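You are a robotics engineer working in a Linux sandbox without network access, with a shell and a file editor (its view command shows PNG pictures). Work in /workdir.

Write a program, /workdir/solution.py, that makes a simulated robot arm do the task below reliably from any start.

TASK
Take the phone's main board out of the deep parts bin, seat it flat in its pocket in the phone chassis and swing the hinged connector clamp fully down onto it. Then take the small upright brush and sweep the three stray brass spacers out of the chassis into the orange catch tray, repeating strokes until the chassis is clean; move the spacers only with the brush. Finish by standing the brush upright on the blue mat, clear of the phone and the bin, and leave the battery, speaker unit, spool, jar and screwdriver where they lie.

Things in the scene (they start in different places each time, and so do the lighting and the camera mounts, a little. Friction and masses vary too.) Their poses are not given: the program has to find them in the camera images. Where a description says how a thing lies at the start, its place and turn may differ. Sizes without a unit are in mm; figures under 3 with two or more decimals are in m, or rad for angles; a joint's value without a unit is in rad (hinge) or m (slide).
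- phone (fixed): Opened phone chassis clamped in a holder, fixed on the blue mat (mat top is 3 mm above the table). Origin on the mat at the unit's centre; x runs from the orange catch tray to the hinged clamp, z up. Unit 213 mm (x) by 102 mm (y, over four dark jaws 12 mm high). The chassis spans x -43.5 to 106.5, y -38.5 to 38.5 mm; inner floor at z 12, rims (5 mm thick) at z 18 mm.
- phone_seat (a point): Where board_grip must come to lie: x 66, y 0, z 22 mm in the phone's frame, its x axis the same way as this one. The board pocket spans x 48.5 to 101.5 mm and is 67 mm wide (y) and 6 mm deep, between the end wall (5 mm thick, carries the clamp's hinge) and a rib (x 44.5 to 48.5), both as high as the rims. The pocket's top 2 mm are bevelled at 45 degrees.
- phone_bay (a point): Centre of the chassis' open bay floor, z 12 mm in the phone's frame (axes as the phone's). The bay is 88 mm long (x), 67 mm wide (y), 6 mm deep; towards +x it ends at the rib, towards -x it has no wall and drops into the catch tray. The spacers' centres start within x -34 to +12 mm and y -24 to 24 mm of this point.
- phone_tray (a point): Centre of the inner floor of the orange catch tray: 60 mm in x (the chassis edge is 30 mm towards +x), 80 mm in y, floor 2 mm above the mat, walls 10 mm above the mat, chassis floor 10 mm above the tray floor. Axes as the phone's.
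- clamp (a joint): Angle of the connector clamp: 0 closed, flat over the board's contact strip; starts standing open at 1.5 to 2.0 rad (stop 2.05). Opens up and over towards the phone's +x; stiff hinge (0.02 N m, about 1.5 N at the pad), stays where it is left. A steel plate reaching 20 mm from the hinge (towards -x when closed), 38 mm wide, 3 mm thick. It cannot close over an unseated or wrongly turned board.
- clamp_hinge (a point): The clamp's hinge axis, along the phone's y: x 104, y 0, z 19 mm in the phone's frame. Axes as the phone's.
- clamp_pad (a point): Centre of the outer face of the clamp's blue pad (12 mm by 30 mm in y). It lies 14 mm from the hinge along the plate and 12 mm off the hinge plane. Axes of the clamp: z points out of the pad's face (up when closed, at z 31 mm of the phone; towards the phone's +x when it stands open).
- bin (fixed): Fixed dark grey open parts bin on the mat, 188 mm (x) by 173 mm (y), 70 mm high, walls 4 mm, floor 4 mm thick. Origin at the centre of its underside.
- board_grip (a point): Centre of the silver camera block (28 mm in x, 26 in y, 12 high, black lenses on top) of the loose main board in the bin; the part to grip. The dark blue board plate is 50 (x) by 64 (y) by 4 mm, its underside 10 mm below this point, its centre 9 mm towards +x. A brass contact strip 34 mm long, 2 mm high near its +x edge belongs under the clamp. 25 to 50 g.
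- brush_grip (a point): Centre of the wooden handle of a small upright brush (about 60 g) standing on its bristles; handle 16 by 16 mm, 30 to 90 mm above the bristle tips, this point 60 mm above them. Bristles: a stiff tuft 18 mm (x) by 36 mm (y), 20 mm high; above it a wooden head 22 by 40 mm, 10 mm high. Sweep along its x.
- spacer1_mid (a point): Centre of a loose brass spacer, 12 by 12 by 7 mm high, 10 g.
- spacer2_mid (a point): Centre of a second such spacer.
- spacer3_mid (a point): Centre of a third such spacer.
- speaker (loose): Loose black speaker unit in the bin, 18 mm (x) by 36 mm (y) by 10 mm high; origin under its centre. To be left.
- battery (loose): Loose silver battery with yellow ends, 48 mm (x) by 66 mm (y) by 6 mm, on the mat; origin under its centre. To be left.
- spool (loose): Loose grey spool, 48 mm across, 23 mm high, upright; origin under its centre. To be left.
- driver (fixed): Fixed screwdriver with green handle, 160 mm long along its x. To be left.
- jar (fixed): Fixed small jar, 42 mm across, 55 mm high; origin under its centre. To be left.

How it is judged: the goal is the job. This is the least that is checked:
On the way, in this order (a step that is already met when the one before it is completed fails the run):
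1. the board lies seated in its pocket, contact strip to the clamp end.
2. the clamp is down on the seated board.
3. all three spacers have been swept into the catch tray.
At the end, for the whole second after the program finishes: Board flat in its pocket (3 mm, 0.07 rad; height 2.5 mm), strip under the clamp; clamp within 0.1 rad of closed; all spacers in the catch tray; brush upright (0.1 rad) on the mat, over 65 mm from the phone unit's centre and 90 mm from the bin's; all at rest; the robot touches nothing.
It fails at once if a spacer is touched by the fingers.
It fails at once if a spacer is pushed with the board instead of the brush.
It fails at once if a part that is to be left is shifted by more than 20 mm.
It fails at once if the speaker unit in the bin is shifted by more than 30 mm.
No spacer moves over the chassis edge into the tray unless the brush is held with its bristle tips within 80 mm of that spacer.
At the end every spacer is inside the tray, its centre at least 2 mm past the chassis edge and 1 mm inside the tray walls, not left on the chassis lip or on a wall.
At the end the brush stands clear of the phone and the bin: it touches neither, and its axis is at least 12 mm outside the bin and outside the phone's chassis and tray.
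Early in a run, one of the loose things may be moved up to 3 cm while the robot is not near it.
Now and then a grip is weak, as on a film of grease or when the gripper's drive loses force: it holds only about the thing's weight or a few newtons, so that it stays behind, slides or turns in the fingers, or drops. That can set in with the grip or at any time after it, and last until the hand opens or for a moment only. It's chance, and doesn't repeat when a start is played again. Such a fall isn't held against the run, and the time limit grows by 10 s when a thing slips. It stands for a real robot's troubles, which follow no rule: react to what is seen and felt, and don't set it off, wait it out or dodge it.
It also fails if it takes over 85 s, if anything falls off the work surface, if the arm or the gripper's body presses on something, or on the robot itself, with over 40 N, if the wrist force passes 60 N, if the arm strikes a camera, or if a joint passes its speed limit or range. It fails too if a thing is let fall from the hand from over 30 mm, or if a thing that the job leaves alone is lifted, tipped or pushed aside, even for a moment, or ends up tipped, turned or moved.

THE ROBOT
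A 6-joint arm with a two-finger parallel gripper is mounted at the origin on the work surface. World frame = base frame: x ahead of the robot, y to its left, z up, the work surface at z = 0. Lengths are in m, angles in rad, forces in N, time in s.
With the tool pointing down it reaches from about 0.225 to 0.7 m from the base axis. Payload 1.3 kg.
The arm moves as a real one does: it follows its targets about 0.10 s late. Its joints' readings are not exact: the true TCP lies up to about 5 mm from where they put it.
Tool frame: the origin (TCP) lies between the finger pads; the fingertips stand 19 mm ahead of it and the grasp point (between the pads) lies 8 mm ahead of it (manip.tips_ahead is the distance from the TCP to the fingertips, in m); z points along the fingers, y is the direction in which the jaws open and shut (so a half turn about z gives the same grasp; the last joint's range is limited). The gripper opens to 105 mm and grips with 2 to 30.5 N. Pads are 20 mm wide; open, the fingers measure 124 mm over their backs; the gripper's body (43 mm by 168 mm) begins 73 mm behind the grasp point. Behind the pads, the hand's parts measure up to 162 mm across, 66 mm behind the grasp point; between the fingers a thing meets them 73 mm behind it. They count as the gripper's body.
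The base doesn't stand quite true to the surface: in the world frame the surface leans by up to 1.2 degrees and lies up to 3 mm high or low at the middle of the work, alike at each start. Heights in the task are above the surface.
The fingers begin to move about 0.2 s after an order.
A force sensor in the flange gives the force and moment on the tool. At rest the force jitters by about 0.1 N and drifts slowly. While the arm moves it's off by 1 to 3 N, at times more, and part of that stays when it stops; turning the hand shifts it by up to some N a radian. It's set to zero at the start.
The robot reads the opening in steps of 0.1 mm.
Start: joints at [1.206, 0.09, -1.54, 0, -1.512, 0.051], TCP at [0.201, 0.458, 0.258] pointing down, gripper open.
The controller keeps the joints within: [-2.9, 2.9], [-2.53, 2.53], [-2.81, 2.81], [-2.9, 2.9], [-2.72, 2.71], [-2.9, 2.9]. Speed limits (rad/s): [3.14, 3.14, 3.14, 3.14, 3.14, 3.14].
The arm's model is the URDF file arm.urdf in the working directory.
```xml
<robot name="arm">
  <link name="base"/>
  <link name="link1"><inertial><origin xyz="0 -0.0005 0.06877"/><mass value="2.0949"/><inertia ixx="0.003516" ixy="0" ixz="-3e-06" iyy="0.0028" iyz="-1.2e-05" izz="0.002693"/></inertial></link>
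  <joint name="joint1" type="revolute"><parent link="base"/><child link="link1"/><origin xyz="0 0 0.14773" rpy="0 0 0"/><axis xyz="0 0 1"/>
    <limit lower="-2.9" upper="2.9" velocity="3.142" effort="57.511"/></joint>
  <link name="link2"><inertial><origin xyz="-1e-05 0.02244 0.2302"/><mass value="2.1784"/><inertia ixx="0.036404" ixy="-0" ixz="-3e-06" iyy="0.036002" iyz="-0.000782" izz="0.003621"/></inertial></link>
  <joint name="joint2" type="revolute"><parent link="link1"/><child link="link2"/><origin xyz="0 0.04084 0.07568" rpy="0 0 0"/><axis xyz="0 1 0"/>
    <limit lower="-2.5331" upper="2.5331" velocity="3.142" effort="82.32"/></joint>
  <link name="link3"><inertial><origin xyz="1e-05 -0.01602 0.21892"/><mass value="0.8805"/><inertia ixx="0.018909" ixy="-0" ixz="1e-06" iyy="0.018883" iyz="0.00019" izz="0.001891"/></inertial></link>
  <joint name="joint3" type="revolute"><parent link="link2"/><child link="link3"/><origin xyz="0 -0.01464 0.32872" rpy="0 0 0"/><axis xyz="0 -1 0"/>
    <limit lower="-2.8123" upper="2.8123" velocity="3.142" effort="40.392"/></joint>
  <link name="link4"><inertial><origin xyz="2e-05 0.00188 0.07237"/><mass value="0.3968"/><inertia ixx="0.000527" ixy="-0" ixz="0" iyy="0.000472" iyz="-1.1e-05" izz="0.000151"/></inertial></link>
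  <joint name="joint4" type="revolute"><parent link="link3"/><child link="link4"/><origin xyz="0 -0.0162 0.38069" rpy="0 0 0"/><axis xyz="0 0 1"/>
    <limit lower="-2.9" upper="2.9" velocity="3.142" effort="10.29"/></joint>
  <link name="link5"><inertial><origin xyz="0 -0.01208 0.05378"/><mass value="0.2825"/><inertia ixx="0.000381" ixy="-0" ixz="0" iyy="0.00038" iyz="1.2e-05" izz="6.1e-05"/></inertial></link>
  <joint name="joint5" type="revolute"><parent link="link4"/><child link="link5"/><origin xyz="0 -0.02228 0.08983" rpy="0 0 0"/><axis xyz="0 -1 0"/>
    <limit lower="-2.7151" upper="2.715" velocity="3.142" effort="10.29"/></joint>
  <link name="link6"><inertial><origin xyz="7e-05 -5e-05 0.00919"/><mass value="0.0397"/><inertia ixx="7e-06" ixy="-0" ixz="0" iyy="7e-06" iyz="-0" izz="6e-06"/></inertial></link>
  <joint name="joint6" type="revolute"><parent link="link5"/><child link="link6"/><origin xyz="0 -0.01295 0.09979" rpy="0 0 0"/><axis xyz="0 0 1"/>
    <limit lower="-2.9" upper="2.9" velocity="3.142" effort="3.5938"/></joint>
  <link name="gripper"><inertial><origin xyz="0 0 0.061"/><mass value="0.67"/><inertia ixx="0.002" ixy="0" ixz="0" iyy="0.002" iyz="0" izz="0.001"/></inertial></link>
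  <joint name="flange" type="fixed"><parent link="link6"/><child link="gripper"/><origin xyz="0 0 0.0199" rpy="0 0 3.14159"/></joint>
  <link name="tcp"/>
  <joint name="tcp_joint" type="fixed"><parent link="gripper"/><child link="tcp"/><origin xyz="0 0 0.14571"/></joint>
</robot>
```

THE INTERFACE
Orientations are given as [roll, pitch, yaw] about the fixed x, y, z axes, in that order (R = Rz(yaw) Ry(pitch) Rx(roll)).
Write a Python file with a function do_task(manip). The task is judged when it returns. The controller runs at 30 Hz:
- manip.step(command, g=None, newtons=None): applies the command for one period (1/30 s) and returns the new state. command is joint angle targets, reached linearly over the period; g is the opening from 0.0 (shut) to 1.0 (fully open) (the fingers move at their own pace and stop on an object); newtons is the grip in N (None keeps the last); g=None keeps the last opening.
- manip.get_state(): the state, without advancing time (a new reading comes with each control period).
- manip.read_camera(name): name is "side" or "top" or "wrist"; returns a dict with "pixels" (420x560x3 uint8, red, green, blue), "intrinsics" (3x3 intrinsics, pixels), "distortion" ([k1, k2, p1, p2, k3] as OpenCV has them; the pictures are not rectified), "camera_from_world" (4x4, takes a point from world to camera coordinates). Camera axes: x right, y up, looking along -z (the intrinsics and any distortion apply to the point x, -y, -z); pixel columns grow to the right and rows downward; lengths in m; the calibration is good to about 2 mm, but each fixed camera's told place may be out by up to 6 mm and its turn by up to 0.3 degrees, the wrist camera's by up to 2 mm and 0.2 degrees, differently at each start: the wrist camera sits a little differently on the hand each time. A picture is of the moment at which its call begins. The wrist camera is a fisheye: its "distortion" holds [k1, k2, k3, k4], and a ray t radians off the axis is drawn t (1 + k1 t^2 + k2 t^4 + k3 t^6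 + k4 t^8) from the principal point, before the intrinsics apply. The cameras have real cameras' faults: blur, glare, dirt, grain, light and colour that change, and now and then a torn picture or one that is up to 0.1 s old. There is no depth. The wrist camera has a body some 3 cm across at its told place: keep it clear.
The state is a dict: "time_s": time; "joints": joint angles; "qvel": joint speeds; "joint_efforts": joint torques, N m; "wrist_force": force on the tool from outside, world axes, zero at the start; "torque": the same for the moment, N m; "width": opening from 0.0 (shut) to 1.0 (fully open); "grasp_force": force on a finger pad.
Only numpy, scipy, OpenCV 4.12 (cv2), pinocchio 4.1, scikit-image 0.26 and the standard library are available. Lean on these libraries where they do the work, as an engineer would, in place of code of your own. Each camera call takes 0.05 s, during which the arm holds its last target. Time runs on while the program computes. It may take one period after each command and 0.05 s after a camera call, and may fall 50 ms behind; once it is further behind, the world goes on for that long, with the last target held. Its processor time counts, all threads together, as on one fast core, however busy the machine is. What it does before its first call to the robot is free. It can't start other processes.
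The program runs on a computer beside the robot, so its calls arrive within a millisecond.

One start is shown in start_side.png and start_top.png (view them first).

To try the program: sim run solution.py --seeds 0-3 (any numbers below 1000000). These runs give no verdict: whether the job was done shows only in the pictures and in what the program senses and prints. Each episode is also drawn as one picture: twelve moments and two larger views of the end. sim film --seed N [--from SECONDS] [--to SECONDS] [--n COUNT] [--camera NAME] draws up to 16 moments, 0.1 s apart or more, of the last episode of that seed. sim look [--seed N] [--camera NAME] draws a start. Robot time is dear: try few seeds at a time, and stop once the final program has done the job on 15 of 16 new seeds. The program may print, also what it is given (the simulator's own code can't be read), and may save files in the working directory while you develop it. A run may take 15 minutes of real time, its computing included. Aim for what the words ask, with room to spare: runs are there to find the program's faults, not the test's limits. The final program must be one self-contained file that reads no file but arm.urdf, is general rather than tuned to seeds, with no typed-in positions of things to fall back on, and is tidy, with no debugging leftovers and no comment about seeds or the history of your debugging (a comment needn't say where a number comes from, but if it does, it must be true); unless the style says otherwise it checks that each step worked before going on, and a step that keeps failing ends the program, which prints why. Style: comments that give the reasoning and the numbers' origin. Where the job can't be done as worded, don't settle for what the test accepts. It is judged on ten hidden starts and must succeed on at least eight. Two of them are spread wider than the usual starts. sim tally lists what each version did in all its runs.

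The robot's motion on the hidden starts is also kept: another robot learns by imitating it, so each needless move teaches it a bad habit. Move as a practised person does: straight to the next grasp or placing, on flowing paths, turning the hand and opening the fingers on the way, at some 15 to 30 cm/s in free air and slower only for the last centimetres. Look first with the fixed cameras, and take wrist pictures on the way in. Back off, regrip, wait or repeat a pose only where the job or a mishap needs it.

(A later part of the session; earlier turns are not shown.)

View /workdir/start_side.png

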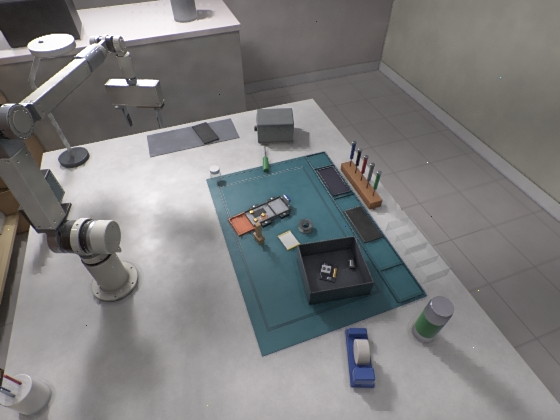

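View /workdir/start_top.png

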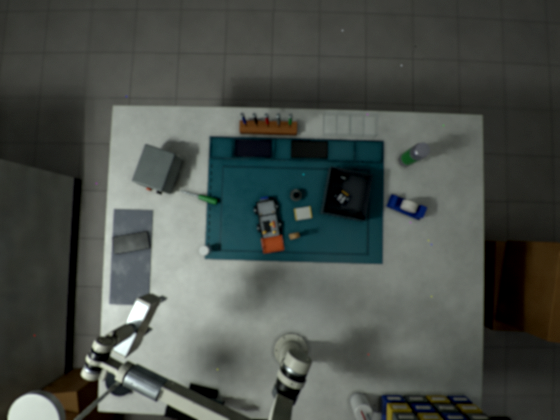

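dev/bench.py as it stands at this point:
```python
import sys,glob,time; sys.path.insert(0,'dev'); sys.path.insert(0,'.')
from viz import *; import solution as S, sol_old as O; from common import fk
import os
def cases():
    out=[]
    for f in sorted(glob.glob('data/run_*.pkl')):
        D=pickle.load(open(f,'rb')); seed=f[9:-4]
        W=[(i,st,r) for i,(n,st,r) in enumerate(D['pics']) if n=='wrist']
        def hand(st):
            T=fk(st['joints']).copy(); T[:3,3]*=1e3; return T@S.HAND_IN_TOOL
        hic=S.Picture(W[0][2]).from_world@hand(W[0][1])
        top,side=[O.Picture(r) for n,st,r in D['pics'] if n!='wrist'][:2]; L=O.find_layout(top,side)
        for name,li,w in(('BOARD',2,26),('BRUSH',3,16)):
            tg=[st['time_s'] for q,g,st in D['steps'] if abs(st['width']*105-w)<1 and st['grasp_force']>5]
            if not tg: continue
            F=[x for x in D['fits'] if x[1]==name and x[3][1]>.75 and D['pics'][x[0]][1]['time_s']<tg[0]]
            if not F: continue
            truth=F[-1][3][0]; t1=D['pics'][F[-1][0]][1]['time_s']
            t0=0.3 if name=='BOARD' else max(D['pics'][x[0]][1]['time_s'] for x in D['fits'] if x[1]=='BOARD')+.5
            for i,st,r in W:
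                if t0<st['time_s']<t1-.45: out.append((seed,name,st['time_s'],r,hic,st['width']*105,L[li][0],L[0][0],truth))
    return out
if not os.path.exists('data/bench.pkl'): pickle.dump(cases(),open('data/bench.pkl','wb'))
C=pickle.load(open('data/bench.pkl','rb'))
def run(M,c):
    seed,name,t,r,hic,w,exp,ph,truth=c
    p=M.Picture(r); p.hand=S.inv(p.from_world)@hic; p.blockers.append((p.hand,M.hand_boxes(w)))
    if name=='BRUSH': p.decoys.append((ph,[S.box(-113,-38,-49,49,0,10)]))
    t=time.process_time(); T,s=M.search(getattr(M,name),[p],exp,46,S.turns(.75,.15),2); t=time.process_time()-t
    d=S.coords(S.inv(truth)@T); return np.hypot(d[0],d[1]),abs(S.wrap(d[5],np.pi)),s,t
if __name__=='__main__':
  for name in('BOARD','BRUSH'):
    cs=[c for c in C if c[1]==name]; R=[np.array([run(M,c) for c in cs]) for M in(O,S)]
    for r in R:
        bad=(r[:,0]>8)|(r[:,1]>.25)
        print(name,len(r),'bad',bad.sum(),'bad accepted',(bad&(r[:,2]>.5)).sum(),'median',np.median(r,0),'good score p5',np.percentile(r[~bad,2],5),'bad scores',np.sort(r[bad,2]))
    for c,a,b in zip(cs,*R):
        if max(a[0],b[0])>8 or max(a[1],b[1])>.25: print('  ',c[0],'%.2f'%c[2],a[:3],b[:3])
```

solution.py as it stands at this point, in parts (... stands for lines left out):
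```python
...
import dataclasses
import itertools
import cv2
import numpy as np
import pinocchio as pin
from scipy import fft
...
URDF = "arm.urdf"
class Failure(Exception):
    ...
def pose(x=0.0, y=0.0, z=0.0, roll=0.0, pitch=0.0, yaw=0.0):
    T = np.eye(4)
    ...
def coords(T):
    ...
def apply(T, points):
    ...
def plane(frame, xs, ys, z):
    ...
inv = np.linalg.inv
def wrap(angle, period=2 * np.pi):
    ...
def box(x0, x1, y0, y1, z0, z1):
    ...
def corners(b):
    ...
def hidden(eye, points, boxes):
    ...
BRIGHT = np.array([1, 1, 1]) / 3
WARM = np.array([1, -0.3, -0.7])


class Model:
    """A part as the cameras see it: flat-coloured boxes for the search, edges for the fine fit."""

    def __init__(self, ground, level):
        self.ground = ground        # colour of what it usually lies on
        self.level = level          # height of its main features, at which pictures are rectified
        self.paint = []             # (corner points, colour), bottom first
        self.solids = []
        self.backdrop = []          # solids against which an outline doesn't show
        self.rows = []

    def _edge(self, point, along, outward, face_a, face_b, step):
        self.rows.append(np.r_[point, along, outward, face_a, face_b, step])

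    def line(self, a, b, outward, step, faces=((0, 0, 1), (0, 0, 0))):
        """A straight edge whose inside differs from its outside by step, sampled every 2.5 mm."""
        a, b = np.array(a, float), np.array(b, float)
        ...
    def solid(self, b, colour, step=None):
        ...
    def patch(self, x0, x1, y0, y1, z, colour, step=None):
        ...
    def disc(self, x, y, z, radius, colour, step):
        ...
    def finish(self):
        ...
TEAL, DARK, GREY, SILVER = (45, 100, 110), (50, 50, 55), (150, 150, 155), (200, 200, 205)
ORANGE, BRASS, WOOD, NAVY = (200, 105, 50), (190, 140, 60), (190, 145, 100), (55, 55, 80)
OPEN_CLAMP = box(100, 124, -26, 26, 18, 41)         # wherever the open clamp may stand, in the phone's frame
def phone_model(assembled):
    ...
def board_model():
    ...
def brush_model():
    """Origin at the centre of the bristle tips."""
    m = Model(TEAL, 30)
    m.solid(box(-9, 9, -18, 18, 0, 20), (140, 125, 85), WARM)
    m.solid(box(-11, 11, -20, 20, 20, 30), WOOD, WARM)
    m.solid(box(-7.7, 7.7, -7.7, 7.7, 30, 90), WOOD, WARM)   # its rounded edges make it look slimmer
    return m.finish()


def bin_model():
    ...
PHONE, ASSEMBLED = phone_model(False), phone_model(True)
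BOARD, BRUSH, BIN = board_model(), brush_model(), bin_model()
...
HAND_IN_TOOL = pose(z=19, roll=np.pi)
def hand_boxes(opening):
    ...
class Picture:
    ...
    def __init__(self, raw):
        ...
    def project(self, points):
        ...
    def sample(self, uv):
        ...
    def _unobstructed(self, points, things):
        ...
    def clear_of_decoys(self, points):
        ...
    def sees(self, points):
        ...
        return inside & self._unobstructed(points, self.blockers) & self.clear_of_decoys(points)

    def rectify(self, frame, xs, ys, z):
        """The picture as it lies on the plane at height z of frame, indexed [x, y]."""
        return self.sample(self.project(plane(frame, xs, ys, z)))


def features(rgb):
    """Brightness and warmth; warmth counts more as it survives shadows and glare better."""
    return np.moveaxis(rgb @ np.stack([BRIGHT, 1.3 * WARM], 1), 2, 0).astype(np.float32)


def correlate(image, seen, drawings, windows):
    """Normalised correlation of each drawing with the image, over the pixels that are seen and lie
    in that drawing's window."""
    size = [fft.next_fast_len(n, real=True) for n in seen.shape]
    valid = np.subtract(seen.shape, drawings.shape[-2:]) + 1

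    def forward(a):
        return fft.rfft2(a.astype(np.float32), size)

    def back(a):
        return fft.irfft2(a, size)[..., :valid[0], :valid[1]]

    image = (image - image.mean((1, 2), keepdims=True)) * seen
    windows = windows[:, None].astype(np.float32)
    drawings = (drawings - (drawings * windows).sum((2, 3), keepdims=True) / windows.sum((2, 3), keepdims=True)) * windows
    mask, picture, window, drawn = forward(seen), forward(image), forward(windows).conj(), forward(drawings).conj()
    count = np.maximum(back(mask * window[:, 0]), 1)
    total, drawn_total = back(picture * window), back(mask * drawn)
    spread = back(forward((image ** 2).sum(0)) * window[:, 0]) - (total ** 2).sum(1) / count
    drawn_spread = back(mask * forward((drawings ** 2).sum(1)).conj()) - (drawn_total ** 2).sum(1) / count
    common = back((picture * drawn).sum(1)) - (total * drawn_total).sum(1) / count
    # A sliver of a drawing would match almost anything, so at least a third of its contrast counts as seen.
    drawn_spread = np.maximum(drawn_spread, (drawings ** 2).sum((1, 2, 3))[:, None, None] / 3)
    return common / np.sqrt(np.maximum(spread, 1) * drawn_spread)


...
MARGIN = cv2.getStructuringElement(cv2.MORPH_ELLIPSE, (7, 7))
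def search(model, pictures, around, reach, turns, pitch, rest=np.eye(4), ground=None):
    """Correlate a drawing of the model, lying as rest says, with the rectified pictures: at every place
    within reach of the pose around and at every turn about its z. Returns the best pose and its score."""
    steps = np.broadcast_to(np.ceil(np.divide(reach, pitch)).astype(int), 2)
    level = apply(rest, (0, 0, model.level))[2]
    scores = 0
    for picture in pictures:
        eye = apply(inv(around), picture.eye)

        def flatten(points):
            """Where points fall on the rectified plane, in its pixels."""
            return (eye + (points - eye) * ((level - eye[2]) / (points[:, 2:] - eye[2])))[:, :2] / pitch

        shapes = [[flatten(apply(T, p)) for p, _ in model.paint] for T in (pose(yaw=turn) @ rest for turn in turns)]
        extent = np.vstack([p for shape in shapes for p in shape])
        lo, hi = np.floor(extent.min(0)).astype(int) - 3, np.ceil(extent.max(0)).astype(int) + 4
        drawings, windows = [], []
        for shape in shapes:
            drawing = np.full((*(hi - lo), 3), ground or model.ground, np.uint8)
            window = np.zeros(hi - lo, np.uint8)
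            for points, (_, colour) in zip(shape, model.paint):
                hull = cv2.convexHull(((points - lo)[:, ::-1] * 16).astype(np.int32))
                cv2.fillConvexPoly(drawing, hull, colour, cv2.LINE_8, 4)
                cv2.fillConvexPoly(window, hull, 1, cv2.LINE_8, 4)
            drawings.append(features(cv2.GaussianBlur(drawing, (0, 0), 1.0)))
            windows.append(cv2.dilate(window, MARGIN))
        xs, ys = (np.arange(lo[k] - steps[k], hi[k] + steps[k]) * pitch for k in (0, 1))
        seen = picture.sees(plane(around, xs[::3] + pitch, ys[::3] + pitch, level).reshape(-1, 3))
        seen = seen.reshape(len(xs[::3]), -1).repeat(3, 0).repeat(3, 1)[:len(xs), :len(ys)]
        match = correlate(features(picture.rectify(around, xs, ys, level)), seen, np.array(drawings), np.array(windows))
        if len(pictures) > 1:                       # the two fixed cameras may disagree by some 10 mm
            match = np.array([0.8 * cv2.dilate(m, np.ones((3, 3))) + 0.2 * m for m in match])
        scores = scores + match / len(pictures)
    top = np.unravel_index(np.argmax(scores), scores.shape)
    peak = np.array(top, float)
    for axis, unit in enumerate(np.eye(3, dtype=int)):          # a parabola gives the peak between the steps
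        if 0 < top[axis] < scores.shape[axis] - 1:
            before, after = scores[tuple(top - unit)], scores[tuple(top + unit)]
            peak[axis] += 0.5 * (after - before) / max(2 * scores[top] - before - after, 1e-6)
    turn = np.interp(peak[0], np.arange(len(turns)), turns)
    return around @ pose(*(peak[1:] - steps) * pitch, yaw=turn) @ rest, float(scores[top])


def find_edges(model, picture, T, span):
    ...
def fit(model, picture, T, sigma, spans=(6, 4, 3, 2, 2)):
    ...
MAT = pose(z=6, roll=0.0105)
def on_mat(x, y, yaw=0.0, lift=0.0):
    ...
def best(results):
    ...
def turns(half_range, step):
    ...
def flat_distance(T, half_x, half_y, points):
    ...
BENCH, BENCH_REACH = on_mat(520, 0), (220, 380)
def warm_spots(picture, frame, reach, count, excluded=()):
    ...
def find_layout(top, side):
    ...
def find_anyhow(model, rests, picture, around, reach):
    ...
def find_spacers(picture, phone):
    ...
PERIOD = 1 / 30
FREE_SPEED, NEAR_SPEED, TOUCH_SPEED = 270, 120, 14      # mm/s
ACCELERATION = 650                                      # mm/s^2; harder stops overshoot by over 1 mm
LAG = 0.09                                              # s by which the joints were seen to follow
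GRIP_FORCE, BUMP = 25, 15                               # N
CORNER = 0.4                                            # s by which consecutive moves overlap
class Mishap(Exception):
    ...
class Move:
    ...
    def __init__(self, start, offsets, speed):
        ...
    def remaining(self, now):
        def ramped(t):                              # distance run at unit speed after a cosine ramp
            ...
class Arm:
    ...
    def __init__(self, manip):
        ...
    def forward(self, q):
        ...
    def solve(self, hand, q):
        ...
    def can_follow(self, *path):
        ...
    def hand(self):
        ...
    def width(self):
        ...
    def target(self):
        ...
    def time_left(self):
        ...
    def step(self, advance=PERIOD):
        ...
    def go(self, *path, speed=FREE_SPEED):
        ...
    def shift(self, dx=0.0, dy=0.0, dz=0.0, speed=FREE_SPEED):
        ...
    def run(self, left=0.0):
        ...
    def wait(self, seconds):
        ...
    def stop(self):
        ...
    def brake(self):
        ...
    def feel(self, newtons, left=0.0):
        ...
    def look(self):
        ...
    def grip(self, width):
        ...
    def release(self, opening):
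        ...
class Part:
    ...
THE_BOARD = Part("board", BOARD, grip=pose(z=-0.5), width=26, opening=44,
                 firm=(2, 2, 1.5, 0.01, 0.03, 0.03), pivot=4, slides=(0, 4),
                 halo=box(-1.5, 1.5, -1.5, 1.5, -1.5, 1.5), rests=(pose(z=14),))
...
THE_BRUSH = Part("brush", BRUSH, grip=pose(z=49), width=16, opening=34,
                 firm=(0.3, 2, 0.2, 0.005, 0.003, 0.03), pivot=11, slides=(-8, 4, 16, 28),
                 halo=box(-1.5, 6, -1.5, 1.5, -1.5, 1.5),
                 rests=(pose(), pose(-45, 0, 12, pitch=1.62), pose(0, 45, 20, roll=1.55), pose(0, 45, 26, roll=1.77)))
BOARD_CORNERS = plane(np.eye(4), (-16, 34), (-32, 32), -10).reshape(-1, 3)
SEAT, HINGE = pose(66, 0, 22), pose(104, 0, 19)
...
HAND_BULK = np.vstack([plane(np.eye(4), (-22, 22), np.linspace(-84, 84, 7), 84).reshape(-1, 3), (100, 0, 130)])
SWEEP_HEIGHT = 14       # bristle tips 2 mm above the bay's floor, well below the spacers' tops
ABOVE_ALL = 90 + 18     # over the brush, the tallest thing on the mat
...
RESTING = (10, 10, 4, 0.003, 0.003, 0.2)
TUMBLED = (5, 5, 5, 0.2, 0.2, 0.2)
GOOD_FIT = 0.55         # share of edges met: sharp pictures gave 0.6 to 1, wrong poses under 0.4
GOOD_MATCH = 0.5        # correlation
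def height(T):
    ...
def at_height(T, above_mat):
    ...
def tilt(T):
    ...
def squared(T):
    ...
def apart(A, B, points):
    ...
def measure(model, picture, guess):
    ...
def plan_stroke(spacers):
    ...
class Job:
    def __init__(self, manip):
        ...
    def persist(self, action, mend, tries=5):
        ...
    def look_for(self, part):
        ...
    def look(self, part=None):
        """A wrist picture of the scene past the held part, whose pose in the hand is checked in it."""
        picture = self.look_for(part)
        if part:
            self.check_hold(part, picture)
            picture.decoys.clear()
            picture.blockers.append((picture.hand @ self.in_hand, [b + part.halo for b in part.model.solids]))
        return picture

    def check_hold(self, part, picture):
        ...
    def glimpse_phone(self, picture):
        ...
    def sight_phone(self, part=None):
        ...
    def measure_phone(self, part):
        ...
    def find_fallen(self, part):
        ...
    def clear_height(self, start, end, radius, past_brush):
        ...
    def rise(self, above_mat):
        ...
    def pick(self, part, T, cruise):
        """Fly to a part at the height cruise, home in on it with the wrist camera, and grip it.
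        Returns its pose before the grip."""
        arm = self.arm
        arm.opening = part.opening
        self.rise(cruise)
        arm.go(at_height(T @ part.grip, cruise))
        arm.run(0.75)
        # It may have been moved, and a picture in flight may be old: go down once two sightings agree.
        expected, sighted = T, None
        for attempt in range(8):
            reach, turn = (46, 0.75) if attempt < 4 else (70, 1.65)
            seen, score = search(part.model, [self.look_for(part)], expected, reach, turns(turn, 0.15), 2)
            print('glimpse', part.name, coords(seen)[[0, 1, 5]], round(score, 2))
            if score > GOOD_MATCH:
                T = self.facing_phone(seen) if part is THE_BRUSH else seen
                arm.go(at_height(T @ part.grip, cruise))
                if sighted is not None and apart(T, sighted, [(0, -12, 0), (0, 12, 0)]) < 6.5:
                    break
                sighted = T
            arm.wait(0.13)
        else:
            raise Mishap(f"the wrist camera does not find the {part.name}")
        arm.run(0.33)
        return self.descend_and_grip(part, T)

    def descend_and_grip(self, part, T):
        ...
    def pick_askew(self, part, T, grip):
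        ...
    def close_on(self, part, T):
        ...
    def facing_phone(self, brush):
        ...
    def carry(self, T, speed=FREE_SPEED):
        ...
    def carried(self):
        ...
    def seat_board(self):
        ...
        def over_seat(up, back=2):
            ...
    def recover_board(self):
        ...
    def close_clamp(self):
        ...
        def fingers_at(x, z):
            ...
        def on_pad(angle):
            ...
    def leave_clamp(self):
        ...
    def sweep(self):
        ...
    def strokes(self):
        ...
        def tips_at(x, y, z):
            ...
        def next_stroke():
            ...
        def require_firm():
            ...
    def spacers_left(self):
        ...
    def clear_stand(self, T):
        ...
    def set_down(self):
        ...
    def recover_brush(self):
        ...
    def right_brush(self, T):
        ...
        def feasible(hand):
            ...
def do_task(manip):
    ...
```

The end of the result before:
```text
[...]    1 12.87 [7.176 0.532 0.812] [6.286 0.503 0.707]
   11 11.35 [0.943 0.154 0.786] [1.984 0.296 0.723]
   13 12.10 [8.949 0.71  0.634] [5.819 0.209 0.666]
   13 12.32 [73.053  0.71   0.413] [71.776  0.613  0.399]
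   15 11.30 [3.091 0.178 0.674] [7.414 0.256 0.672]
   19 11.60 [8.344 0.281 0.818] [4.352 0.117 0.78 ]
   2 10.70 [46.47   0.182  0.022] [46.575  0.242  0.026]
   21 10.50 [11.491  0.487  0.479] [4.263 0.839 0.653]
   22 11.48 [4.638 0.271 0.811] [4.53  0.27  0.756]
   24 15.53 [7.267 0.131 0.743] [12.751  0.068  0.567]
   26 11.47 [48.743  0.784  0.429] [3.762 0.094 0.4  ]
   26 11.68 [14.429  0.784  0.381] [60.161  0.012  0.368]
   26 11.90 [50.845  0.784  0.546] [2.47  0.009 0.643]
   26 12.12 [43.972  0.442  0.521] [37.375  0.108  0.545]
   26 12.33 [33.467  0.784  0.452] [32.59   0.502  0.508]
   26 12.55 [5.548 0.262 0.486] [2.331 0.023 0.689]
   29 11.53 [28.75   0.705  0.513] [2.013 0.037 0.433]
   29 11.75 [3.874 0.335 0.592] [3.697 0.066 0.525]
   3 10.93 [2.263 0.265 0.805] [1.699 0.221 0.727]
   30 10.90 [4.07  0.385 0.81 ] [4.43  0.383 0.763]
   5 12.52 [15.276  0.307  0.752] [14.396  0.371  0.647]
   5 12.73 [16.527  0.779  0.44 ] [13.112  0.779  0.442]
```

```bash
cd /workdir && cat > dev/bench2.py <<'E'
import sys; sys.path.insert(0,'dev')
from bench import *
import itertools
def tiles(model,p,exp,reach=46,turn=.75,pitch=3,step=.375,n=3):
    tile=reach/n
    cs=np.linspace(-reach+tile,reach-tile,n)
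    R=[S.search(model,[p],exp@S.pose(x,y),tile,S.turns(turn,step),pitch) for x,y in itertools.product(cs,cs)]
    T,_=S.best(R)
    return S.search(model,[p],T,10,S.turns(.45,.15),2)
def two(model,p,exp):
    T,_=S.search(model,[p],exp,46,S.turns(.75,.15),2); return S.search(model,[p],T,14,S.turns(.45,.15),2)
def withfit(f):
    def g(model,p,exp):
        T,s=f(model,p,exp); T2,met=S.fit(model,p,T,(10,10,.5,.003,.003,.3),(8,5,3,2))
        return (T2,s) if met>.6 else (T,s)
    return g
V={'two':two,'tiles':tiles,'tiles2':lambda *a:tiles(*a,pitch=2),'tilesfit':withfit(tiles)}
def run2(f,c):
    seed,name,t,r,hic,w,exp,ph,truth=c; M=S
    p=M.Picture(r); p.hand=S.inv(p.from_world)@hic; p.blockers.append((p.hand,M.hand_boxes(w)))
    if name=='BRUSH': p.decoys.append((ph,[S.box(-113,-38,-49,49,0,10)]))
    t=time.process_time(); T,s=f(getattr(M,name),p,exp); t=time.process_time()-t
    d=S.coords(S.inv(truth)@T); return np.hypot(d[0],d[1]),abs(S.wrap(d[5],np.pi)),s,t
for name in('BOARD','BRUSH'):
    cs=[c for c in C if c[1]==name]; R=[np.array([run2(f,c) for c in cs]) for f in V.values()]
    for n,r in zip(V,R):
        bad=(r[:,0]>8)|(r[:,1]>.25)
        print(name,n,len(r),'bad',bad.sum(),'bad accepted',(bad&(r[:,2]>.5)).sum(),'median',np.median(r,0),'good score p5',np.percentile(r[~bad,2],5),'bad scores',np.sort(r[bad,2]))
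    for c,*a in zip(cs,*R):
        a=np.array(a)
        if a[:,0].max()>8 or a[:,1].max()>.25: print('  ',c[0],'%.2f'%c[2],*a[:,:3])
E
python3 dev/bench2.py
```

```text
BOARD two 62 bad 0 bad accepted 0 median [1.006 0.015 0.876 0.013] good score p5 0.8065129369497299 bad scores []
BOARD tiles 62 bad 0 bad accepted 0 median [1.102 0.018 0.872 0.023] good score p5 0.8062100410461426 bad scores []
BOARD tiles2 62 bad 0 bad accepted 0 median [1.083 0.015 0.875 0.031] good score p5 0.81527980864048 bad scores []
BOARD tilesfit 62 bad 0 bad accepted 0 median [1.307 0.011 0.872 0.03 ] good score p5 0.8062100410461426 bad scores []
BRUSH two 87 bad 10 bad accepted 4 median [1.725 0.042 0.803 0.012] good score p5 0.5265823006629944 bad scores [0.053 0.289 0.397 0.444 0.49  0.496 0.645 0.663 0.675 0.747]
BRUSH tiles 87 bad 11 bad accepted 5 median [1.6   0.053 0.811 0.024] good score p5 0.5816122740507126 bad scores [0.054 0.312 0.337 0.363 0.444 0.476 0.501 0.653 0.66  0.662 0.737]
BRUSH tiles2 87 bad 11 bad accepted 3 median [1.644 0.068 0.811 0.035] good score p5 0.5682606995105743 bad scores [0.046 0.298 0.412 0.444 0.455 0.479 0.495 0.497 0.647 0.676 0.734]
BRUSH tilesfit 87 bad 10 bad accepted 4 median [1.654 0.027 0.811 0.032] good score p5 0.5819197058677673 bad scores [0.054 0.312 0.337 0.363 0.444 0.476 0.501 0.653 0.66  0.737]
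   0 11.63 [2.368 0.13  0.743] [2.565 0.08  0.755] [46.639  0.028  0.495] [2.565 0.08  0.755]
   1 12.10 [14.494  0.603  0.747] [12.526  0.514  0.737] [13.429  0.604  0.734] [12.526  0.514  0.737]
   13 12.10 [2.551 0.41  0.675] [2.706 0.423 0.66 ] [5.543 0.192 0.668] [6.96  0.257 0.66 ]
   13 12.32 [83.075  0.648  0.397] [45.886  0.848  0.337] [2.219 0.1   0.377] [45.886  0.848  0.337]
   15 11.52 [0.956 0.125 0.527] [1.088 0.096 0.434] [8.911 0.358 0.455] [1.505 0.074 0.434]
   2 10.70 [59.204  0.383  0.053] [55.758  0.122  0.054] [51.576  0.156  0.046] [55.758  0.122  0.054]
   21 10.50 [6.988 1.121 0.663] [5.147 0.332 0.662] [4.386 0.295 0.676] [0.94  0.006 0.662]
   26 11.47 [3.096 0.232 0.339] [30.004  1.234  0.444] [30.11   1.234  0.444] [30.004  1.234  0.444]
   26 11.68 [60.005  0.029  0.289] [8.72  0.797 0.363] [61.167  0.269  0.298] [8.72  0.797 0.363]
   26 12.12 [44.529  0.558  0.49 ] [1.097 0.027 0.583] [0.765 0.032 0.549] [0.531 0.    0.583]
   26 12.33 [37.809  0.181  0.496] [39.68   0.091  0.501] [39.361  0.012  0.497] [39.68   0.091  0.501]
   29 11.53 [2.918 0.064 0.477] [24.317  0.915  0.476] [22.933  1.02   0.479] [24.317  0.915  0.476]
   5 12.52 [14.076  0.38   0.645] [15.005  0.303  0.653] [14.659  0.374  0.647] [15.005  0.303  0.653]
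   5 12.73 [15.038  1.067  0.444] [53.09   0.78   0.312] [15.117  1.025  0.412] [53.09   0.78   0.312]
```

```bash
cd /workdir && cat > dev/bench3.py <<'E'
import sys; sys.path.insert(0,'dev')
src=open('dev/bench2.py').read().split("for name in('BOARD'")[0]; exec(src)
for bw in(1,.6,.35,0):
  for m in(5,7,11):
    S.features=lambda rgb:np.moveaxis(rgb@np.stack([bw*S.BRIGHT,1.3*S.WARM],1),2,0).astype(np.float32)
    S.MARGIN=cv2.getStructuringElement(cv2.MORPH_ELLIPSE,(m,m))
    cs=[c for c in C if c[1]=='BRUSH']; r=np.array([run2(withfit(two),c) for c in cs])
    bad=(r[:,0]>8)|(r[:,1]>.25)
    print(bw,m,'bad',bad.sum(),'acc',(bad&(r[:,2]>.5)).sum(),'median',np.median(r,0),'p5',round(np.percentile(r[~bad,2],5),2),[(c[0],round(c[2],2),round(x[0]),round(x[2],2)) for c,x,b in zip(cs,r,bad) if b and x[2]>.45])
E
python3 dev/bench3.py | sed 's/np.float64//g'
```

```text
1 5 bad 11 acc 5 median [1.863 0.03  0.768 0.021] p5 0.48 [('1', 12.1, 13, (0.75)), ('13', 12.1, 7, (0.67)), ('13', 12.53, 2, (0.84)), ('21', 10.5, 12, (0.68)), ('26', 12.12, 45, (0.47)), ('26', 12.33, 35, (0.48)), ('5', 12.52, 15, (0.63))]
1 7 bad 11 acc 5 median [1.756 0.027 0.803 0.021] p5 0.53 [('1', 12.1, 14, (0.75)), ('13', 12.1, 7, (0.67)), ('13', 12.53, 2, (0.84)), ('21', 10.5, 12, (0.66)), ('26', 12.12, 45, (0.49)), ('26', 12.33, 38, (0.5)), ('5', 12.52, 14, (0.64))]
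1 11 bad 12 acc 7 median [1.773 0.029 0.822 0.022] p5 0.58 [('1', 12.1, 16, (0.75)), ('13', 12.53, 2, (0.81)), ('21', 10.5, 7, (0.62)), ('26', 12.12, 43, (0.51)), ('26', 12.33, 39, (0.52)), ('29', 11.53, 26, (0.53)), ('5', 12.52, 13, (0.68))]
0.6 5 bad 8 acc 5 median [1.588 0.027 0.831 0.021] p5 0.59 [('1', 12.1, 13, (0.76)), ('21', 10.5, 12, (0.7)), ('26', 12.12, 44, (0.5)), ('26', 12.33, 35, (0.52)), ('5', 12.52, 15, (0.64))]
0.6 7 bad 11 acc 7 median [1.757 0.029 0.865 0.021] p5 0.62 [('1', 12.1, 13, (0.75)), ('13', 12.1, 7, (0.7)), ('13', 12.53, 2, (0.89)), ('21', 10.5, 12, (0.68)), ('26', 11.47, 4, (0.47)), ('26', 11.68, 6, (0.49)), ('26', 12.12, 41, (0.52)), ('26', 12.33, 38, (0.55)), ('5', 12.52, 14, (0.67))]
0.6 11 bad 11 acc 8 median [1.749 0.03  0.884 0.021] p5 0.65 [('1', 12.1, 13, (0.76)), ('11', 11.35, 3, (0.87)), ('13', 12.53, 2, (0.87)), ('21', 10.5, 5, (0.62)), ('26', 11.47, 4, (0.5)), ('26', 11.68, 5, (0.53)), ('26', 12.12, 43, (0.56)), ('5', 12.52, 14, (0.7))]
0.35 5 bad 9 acc 5 median [1.601 0.026 0.871 0.02 ] p5 0.68 [('1', 12.1, 13, (0.76)), ('13', 12.32, 84, (0.47)), ('21', 10.5, 12, (0.7)), ('26', 12.12, 36, (0.51)), ('26', 12.33, 35, (0.55)), ('5', 12.52, 15, (0.65))]
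0.35 7 bad 10 acc 8 median [1.792 0.03  0.899 0.019] p5 0.7 [('1', 12.1, 14, (0.76)), ('13', 12.1, 7, (0.7)), ('13', 12.32, 83, (0.48)), ('21', 10.5, 12, (0.68)), ('26', 11.47, 4, (0.56)), ('26', 11.68, 6, (0.59)), ('26', 12.12, 40, (0.55)), ('26', 12.33, 37, (0.58)), ('5', 12.52, 14, (0.67))]
0.35 11 bad 9 acc 6 median [1.637 0.028 0.917 0.019] p5 0.7 [('1', 12.1, 15, (0.78)), ('11', 11.35, 3, (0.92)), ('13', 12.32, 81, (0.49)), ('21', 10.5, 7, (0.63)), ('26', 11.47, 3, (0.6)), ('26', 11.68, 4, (0.62)), ('5', 12.52, 14, (0.71)), ('5', 12.73, 15, (0.45))]
0 5 bad 11 acc 9 median [1.59  0.03  0.903 0.02 ] p5 0.71 [('1', 12.1, 13, (0.77)), ('13', 12.32, 84, (0.54)), ('13', 12.53, 2, (0.93)), ('21', 10.5, 12, (0.71)), ('26', 11.47, 4, (0.58)), ('26', 11.68, 5, (0.61)), ('26', 12.12, 37, (0.51)), ('26', 12.33, 35, (0.57)), ('5', 12.52, 15, (0.65))]
0 7 bad 10 acc 9 median [1.758 0.03  0.921 0.02 ] p5 0.72 [('1', 12.1, 14, (0.76)), ('13', 12.1, 7, (0.71)), ('13', 12.32, 83, (0.55)), ('21', 10.5, 12, (0.68)), ('26', 11.47, 3, (0.63)), ('26', 11.68, 6, (0.65)), ('26', 12.12, 41, (0.56)), ('26', 12.33, 37, (0.6)), ('5', 12.52, 14, (0.68))]
0 11 bad 10 acc 8 median [1.823 0.028 0.934 0.021] p5 0.73 [('1', 12.1, 15, (0.78)), ('11', 11.35, 3, (0.94)), ('13', 12.32, 82, (0.56)), ('21', 10.5, 4, (0.63)), ('26', 11.47, 3, (0.67)), ('26', 11.68, 4, (0.68)), ('26', 12.33, 5, (0.7)), ('5', 12.52, 14, (0.72)), ('5', 12.73, 14, (0.5))]
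```

```bash
cd /workdir && cat > /tmp/d.py <<'E'
import sys; sys.path.insert(0,'dev')
from bench import *
ims=[]
for c in C:
    seed,name,t,r,hic,w,exp,ph,truth=c
    if name=='BRUSH' and (seed,round(t,2)) in[('26',12.33),('26',12.12),('13',12.32),('5',12.73),('5',12.52),('1',12.1),('21',10.5),('13',12.1)]:
        p=S.Picture(r); p.hand=S.inv(p.from_world)@hic; p.blockers.append((p.hand,S.hand_boxes(w)));p.decoys.append((ph,[S.box(-113,-38,-49,49,0,10)]))
        T,s=S.search(S.BRUSH,[p],truth,4,S.turns(.15,.15),2); print(seed,t,w,s,S.coords(S.inv(truth)@T),S.coords(S.inv(truth)@exp))
        xs=np.arange(70,-70,-.4); im=p.rectify(truth,xs,xs,30); seen=p.sees(S.plane(truth,xs,xs,30).reshape(-1,3)).reshape(len(xs),-1)
        im=np.clip(im*200/np.percentile(im,97),0,255).astype(np.uint8)[...,::-1].copy(); im[~seen]//=2; cv2.drawMarker(im,(175,175),(0,255,0)); ims.append(label(im,f'{seed} {t:.2f}'))
tile(ims,4)
E
python3 /tmp/d.py
```

View /workdir/pics/m.png

```text
1 12.1 32.41247858366648 0.6347343921661377 [ 4.     0.566  0.     0.     0.    -0.15 ] [-20.004  22.419  -0.968   0.001  -0.001  -0.077]
13 12.1 33.993575099942895 0.6468773484230042 [ 4.    -0.945  0.    -0.     0.     0.15 ] [23.714 24.856 -1.563  0.001 -0.001  0.04 ]
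13 12.3167 33.993575099942895 0.14375083148479462 [ 4.     0.929  0.    -0.     0.     0.15 ] [23.714 24.856 -1.563  0.001 -0.001  0.04 ]
21 10.5 33.993575099942895 0.7028384208679199 [ 2.76 -1.5   0.    0.   -0.    0.15] [-1.662 36.615 -1.011  0.001 -0.001 -0.089]
26 12.1167 33.993575099942895 0.5654190182685852 [-0.695  0.458  0.     0.     0.    -0.021] [-12.991 -22.997  -1.613  -0.001   0.      0.034]
26 12.3333 33.993575099942895 0.5626596212387085 [-0.803  0.03   0.    -0.    -0.     0.037] [-12.991 -22.997  -1.613  -0.001   0.      0.034]
5 12.5167 33.993575099942895 0.4811491370201111 [4.    0.217 0.    0.    0.    0.15 ] [ 20.228 -10.96   -0.071   0.001   0.     -0.029]
5 12.7333 33.993575099942895 0.43203240633010864 [ 0.12  -2.316  0.     0.     0.     0.15 ] [ 20.228 -10.96   -0.071   0.001   0.     -0.029]
```

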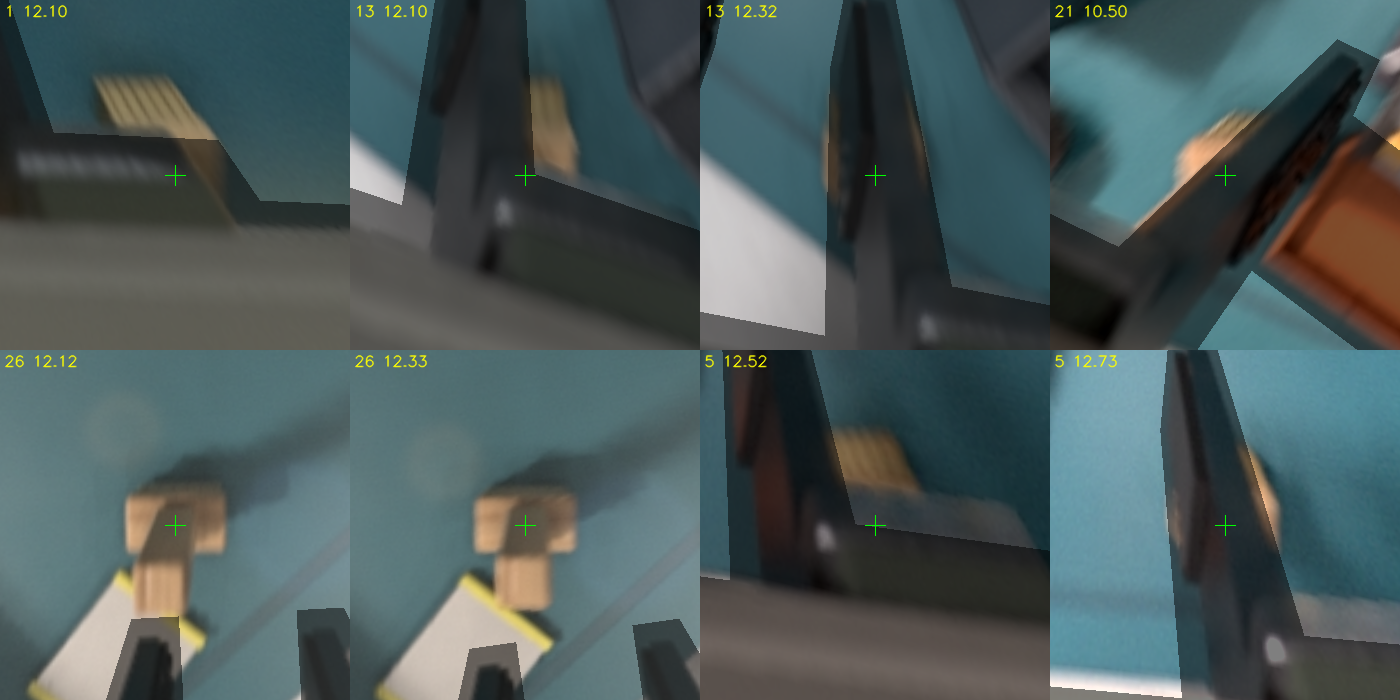

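```bash
cd /workdir && python3 - <<'E'
s=open('solution.py').read()
def rep(a,b,n=1):
    global s
    assert s.count(a)>=1,a
    s=s.replace(a,b)
rep('''    def __init__(self, ground, level):
''','''    def __init__(self, ground, level, brightness=1.0):
''')
rep('''        self.paint = []             # (corner''','''        # A search compares brightness and warmth; warmth counts more as it survives shadows and glare better.
        self.channels = np.stack([brightness * BRIGHT, 1.3 * WARM], 1).astype(np.float32)
        self.paint = []             # (corner''')
rep('''    def _edge(self, point,''','''    def features(self, rgb):
        return np.moveaxis(rgb @ self.channels, 2, 0)

    def _edge(self, point,''')
i=s.index("def features(rgb):"); s=s[:i]+s[s.index("def correlate("):]
rep("drawings.append(features(","drawings.append(model.features(")
rep("correlate(features(picture.rectify(around, xs, ys, level)), seen, np.array(drawings), np.array(windows))","correlate(image, seen, np.array(drawings), np.array(windows))")
rep("        match = correlate(","        image = model.features(picture.rectify(around, xs, ys, level))\n        match = correlate(")
rep("m = Model(TEAL, 30)\n","m = Model(TEAL, 30, brightness=0.35)            # its shaded faces are as dark as the mat\n")
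rep("(7, 7))","(11, 11))")
rep("so at least a third of its contrast counts as seen","so at least half of its contrast counts as seen")
rep("[:, None, None] / 3)","[:, None, None] / 2)")
rep('''            seen, score = search(part.model, [self.look_for(part)], expected, reach, turns(turn, 0.15), 2)
''','''            picture = self.look_for(part)
            seen, _ = search(part.model, [picture], expected, reach, turns(turn, 0.15), 2)
            seen, score = search(part.model, [picture], seen, 14, turns(0.45, 0.15), 2)     # drawn as seen there
''')
open('solution.py','w').write(s)
E
cat > dev/bench3.py <<'E'
import sys; sys.path.insert(0,'dev')
src=open('dev/bench2.py').read().split("for name in('BOARD'")[0]; exec(src)
for name in('BOARD','BRUSH'):
    cs=[c for c in C if c[1]==name]; r=np.array([run2(two,c) for c in cs])
    bad=(r[:,0]>8)|(r[:,1]>.25)
    print('bad',bad.sum(),'median',np.median(r,0),np.sort(r[~bad,2])[:10],[(c[0],round(c[2],2),round(x[0]),round(x[1],2),round(x[2],2)) for c,x,b in zip(cs,r,bad) if b])
for f in sorted(glob.glob('data/snap_*.pkl'))+sorted(glob.glob('data/run_*.pkl')):
    D=pickle.load(open(f,'rb'))
    raw=[D['top'],D['side']] if 'snap' in f else [r for n,st,r in D['pics'] if n!='wrist'][:2]
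    a=O.find_layout(*map(O.Picture,raw)); t=time.process_time(); b=S.find_layout(*map(S.Picture,raw)); t=time.process_time()-t
    print(f[5:-4],'%.2f'%t,*['%4.1f %.2f  %.2f>%.2f |'%(np.linalg.norm((A-B)[:3,3]),abs(S.wrap(S.coords(S.inv(A)@B)[5],np.pi)),sa,sb) for (A,sa),(B,sb) in zip(a,b)])
E
python3 dev/bench3.py | sed 's/np.float64//g'
```

```text
bad 0 median [1.022 0.016 0.86  0.016] [0.74  0.774 0.782 0.786 0.79  0.8   0.808 0.809 0.812 0.817] []
bad 11 median [1.455 0.065 0.916 0.015] [0.574 0.641 0.66  0.665 0.681 0.701 0.707 0.748 0.758 0.806] [('1', 12.1, 15, (0.63), (0.64)), ('13', 12.32, 79, (0.68), (0.44)), ('14', 11.6, 4, (0.26), (0.9)), ('15', 11.52, 15, (0.15), (0.5)), ('2', 10.7, 51, (0.5), (0.03)), ('21', 10.5, 4, (0.86), (0.51)), ('26', 11.47, 3, (0.29), (0.6)), ('26', 11.68, 4, (0.78), (0.62)), ('5', 12.52, 14, (0.39), (0.58)), ('5', 12.73, 20, (1.23), (0.37)), ('8', 11.5, 3, (0.41), (0.84))]
snap_0 0.12  0.0 0.00  0.91>0.90 |  1.4 0.01  0.55>0.60 |  2.9 0.05  0.68>0.78 |  0.3 0.05  0.87>0.94 |
snap_1 0.12  2.0 0.01  0.86>0.85 |  2.9 0.12  0.54>0.58 |  0.9 0.02  0.80>0.85 |  0.7 0.01  0.65>0.79 |
snap_10 0.13  1.3 0.02  0.92>0.91 |  3.3 0.01  0.56>0.61 |  0.1 0.05  0.76>0.83 |  0.6 0.01  0.75>0.91 |
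snap_11 0.12  0.8 0.01  0.90>0.90 |  1.3 0.03  0.45>0.51 |  0.4 0.02  0.83>0.87 |  1.1 0.00  0.76>0.89 |
snap_12 0.12  0.4 0.00  0.91>0.90 |  3.0 0.00  0.66>0.64 |  0.3 0.01  0.88>0.90 |  2.0 0.01  0.72>0.90 |
snap_13 0.13  0.1 0.01  0.82>0.83 |  2.3 0.00  0.63>0.61 |  0.1 0.02  0.81>0.86 |  1.0 0.01  0.82>0.93 |
snap_14 0.11  1.3 0.01  0.80>0.80 |  6.2 0.02  0.61>0.55 |  0.0 0.01  0.77>0.82 |  1.0 0.03  0.60>0.65 |
snap_15 0.11  0.2 0.00  0.91>0.91 |  2.1 0.03  0.57>0.56 |  2.5 0.06  0.78>0.87 |  0.6 0.03  0.82>0.94 |
snap_16 0.11  0.6 0.00  0.91>0.91 |  5.3 0.01  0.57>0.53 |  0.2 0.01  0.87>0.90 |  2.0 0.03  0.57>0.83 |
snap_17 0.11  0.1 0.00  0.92>0.91 |  6.5 0.01  0.53>0.56 |  0.8 0.01  0.81>0.86 |  1.0 0.01  0.85>0.92 |
snap_18 0.11  1.0 0.01  0.85>0.84 |  6.1 0.02  0.56>0.69 |  0.8 0.01  0.77>0.82 |  1.4 0.07  0.48>0.70 |
snap_19 0.11  0.9 0.01  0.75>0.75 |  5.4 0.00  0.70>0.67 |  0.6 0.03  0.75>0.80 |  1.8 0.05  0.54>0.81 |
snap_2 0.11  0.7 0.00  0.91>0.90 |  2.7 0.02  0.58>0.62 |  0.1 0.02  0.86>0.87 |  0.8 0.02  0.71>0.91 |
snap_20 0.11  0.2 0.01  0.78>0.78 | 10.3 0.02  0.57>0.67 |  0.2 0.02  0.76>0.83 |  2.8 0.06  0.76>0.92 |
snap_21 0.11  0.4 0.00  0.88>0.88 |  3.2 0.02  0.55>0.58 |  1.5 0.05  0.83>0.87 |  1.5 0.04  0.69>0.87 |
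snap_22 0.11  0.1 0.00  0.86>0.85 |  3.8 0.01  0.71>0.69 |  0.2 0.01  0.83>0.87 |  0.7 0.02  0.89>0.95 |
snap_23 0.12  0.2 0.00  0.92>0.92 |  1.9 0.06  0.39>0.46 |  0.5 0.00  0.77>0.83 |  0.7 0.02  0.83>0.92 |
snap_3 0.12  1.1 0.02  0.78>0.79 |  7.6 0.06  0.42>0.61 |  1.3 0.11  0.72>0.78 |  0.6 0.04  0.70>0.87 |
snap_4 0.12  0.0 0.00  0.92>0.91 |  1.2 0.03  0.49>0.49 |  0.1 0.02  0.70>0.78 |  0.9 0.05  0.72>0.90 |
snap_5 0.12  0.1 0.00  0.88>0.88 |  4.0 0.03  0.58>0.58 |  0.2 0.03  0.78>0.84 |  0.3 0.02  0.74>0.90 |
snap_6 0.13  0.4 0.00  0.93>0.93 |  4.0 0.01  0.57>0.63 |  0.6 0.04  0.84>0.86 |  0.4 0.02  0.84>0.94 |
snap_7 0.10  0.1 0.01  0.85>0.85 |  4.9 0.03  0.58>0.71 |  1.8 0.06  0.78>0.81 |  0.5 0.01  0.75>0.89 |
snap_8 0.11  1.5 0.02  0.91>0.90 |  1.4 0.02  0.61>0.60 |  0.3 0.03  0.77>0.75 |  1.4 0.00  0.78>0.91 |
snap_9 0.11  0.3 0.00  0.82>0.82 |  3.4 0.00  0.60>0.61 |  0.4 0.00  0.78>0.83 |  1.3 0.04  0.67>0.82 |
run_0 0.11  0.0 0.00  0.91>0.90 |  1.4 0.01  0.55>0.60 |  3.0 0.11  0.68>0.78 |  0.3 0.05  0.87>0.94 |
run_1 0.12  0.6 0.00  0.86>0.84 |  2.8 0.12  0.54>0.59 |  0.9 0.04  0.80>0.85 |  0.7 0.01  0.65>0.79 |
run_10 0.12  1.3 0.02  0.92>0.92 |  3.6 0.01  0.56>0.61 |  0.5 0.03  0.75>0.83 |  0.6 0.01  0.75>0.90 |
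run_11 0.11  0.5 0.00  0.92>0.92 |  3.0 0.00  0.40>0.45 |  0.2 0.00  0.83>0.87 |  1.6 0.05  0.70>0.84 |
run_12 0.10  0.4 0.00  0.90>0.89 |  2.6 0.00  0.67>0.65 |  0.2 0.02  0.88>0.90 |  2.0 0.01  0.72>0.90 |
run_13 0.10  0.2 0.01  0.82>0.83 |  3.1 0.01  0.63>0.61 |  0.4 0.00  0.82>0.86 |  1.1 0.03  0.82>0.92 |
run_14 0.09  0.3 0.01  0.80>0.80 |  5.0 0.03  0.61>0.57 |  0.4 0.02  0.78>0.83 |  1.1 0.03  0.60>0.65 |
run_15 0.09  0.2 0.00  0.92>0.91 |  2.5 0.03  0.57>0.55 |  2.5 0.07  0.79>0.87 |  0.7 0.03  0.82>0.94 |
run_16 0.09  0.6 0.00  0.91>0.91 |  5.7 0.01  0.56>0.52 |  0.1 0.01  0.87>0.90 |  2.1 0.03  0.57>0.83 |
run_17 0.10  0.1 0.00  0.92>0.91 |  5.9 0.02  0.54>0.57 |  0.7 0.01  0.82>0.86 |  1.0 0.00  0.85>0.92 |
run_18 0.09  1.0 0.01  0.85>0.84 |  6.2 0.02  0.56>0.69 |  0.8 0.01  0.77>0.81 |  1.4 0.07  0.48>0.70 |
run_19 0.12  0.9 0.01  0.75>0.75 |  5.3 0.00  0.70>0.67 |  0.6 0.03  0.75>0.80 |  1.8 0.05  0.54>0.81 |
run_2 0.11  0.6 0.00  0.91>0.90 |  3.4 0.01  0.59>0.62 |  1.0 0.03  0.85>0.86 |  0.8 0.02  0.71>0.91 |
run_20 0.10  0.1 0.00  0.78>0.78 |  7.0 0.02  0.64>0.67 |  0.2 0.03  0.75>0.82 |  2.8 0.06  0.76>0.92 |
run_21 0.10  0.4 0.00  0.88>0.88 |  3.3 0.02  0.55>0.59 |  1.4 0.04  0.83>0.87 |  1.2 0.04  0.70>0.88 |
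run_22 0.10  0.5 0.00  0.85>0.84 |  4.3 0.01  0.74>0.72 |  0.2 0.01  0.79>0.86 |  0.7 0.01  0.89>0.95 |
run_23 0.11  0.2 0.00  0.93>0.92 |  1.9 0.06  0.39>0.46 |  0.4 0.00  0.77>0.83 |  0.6 0.02  0.83>0.93 |
run_24 0.10  0.1 0.00  0.72>0.72 |  4.1 0.06  0.55>0.60 |  1.0 0.04  0.74>0.70 |  2.6 0.02  0.56>0.79 |
run_25 0.10  1.1 0.00  0.91>0.90 |  4.5 0.02  0.59>0.61 |  3.6 0.16  0.79>0.85 |  0.4 0.04  0.83>0.92 |
run_26 0.10  0.7 0.00  0.91>0.91 |  8.7 0.01  0.51>0.53 |  0.5 0.03  0.78>0.83 |  2.0 0.05  0.61>0.84 |
run_27 0.10  0.3 0.00  0.86>0.86 |  3.3 0.00  0.72>0.70 |  0.4 0.03  0.74>0.80 |  1.0 0.01  0.76>0.88 |
run_28 0.10  0.7 0.00  0.91>0.91 |  0.3 0.01  0.61>0.61 |  0.2 0.01  0.76>0.79 |  0.4 0.01  0.83>0.93 |
run_29 0.10  0.4 0.01  0.93>0.92 |  1.4 0.00  0.49>0.53 |  0.1 0.03  0.70>0.77 |  0.5 0.03  0.82>0.94 |
run_3 0.10  1.1 0.02  0.78>0.79 |  7.6 0.06  0.42>0.61 |  1.4 0.04  0.72>0.78 |  0.6 0.04  0.70>0.87 |
run_30 0.10  1.4 0.01  0.92>0.91 |  2.8 0.00  0.62>0.61 |  0.5 0.01  0.81>0.86 |  0.6 0.03  0.81>0.92 |
run_4 0.10  0.0 0.00  0.92>0.91 |  1.2 0.03  0.49>0.49 |  0.1 0.02  0.70>0.78 |  0.9 0.05  0.72>0.90 |
run_5 0.10  0.1 0.00  0.88>0.88 |  4.0 0.03  0.58>0.58 |  0.2 0.03  0.78>0.84 |  0.3 0.02  0.74>0.90 |
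run_6 0.10  0.5 0.00  0.93>0.93 |  4.7 0.01  0.56>0.62 |  0.5 0.01  0.84>0.87 |  0.5 0.01  0.84>0.94 |
run_7 0.10  0.1 0.01  0.85>0.84 |  5.0 0.03  0.58>0.71 |  2.0 0.07  0.78>0.81 |  0.5 0.01  0.74>0.89 |
run_8 0.10  1.5 0.02  0.90>0.89 |  1.9 0.02  0.59>0.59 |  1.6 0.20  0.71>0.69 |  1.5 0.01  0.78>0.91 |
run_9 0.09  0.3 0.00  0.82>0.82 |  3.2 0.01  0.60>0.62 |  0.4 0.01  0.78>0.82 |  1.3 0.04  0.67>0.82 |
```

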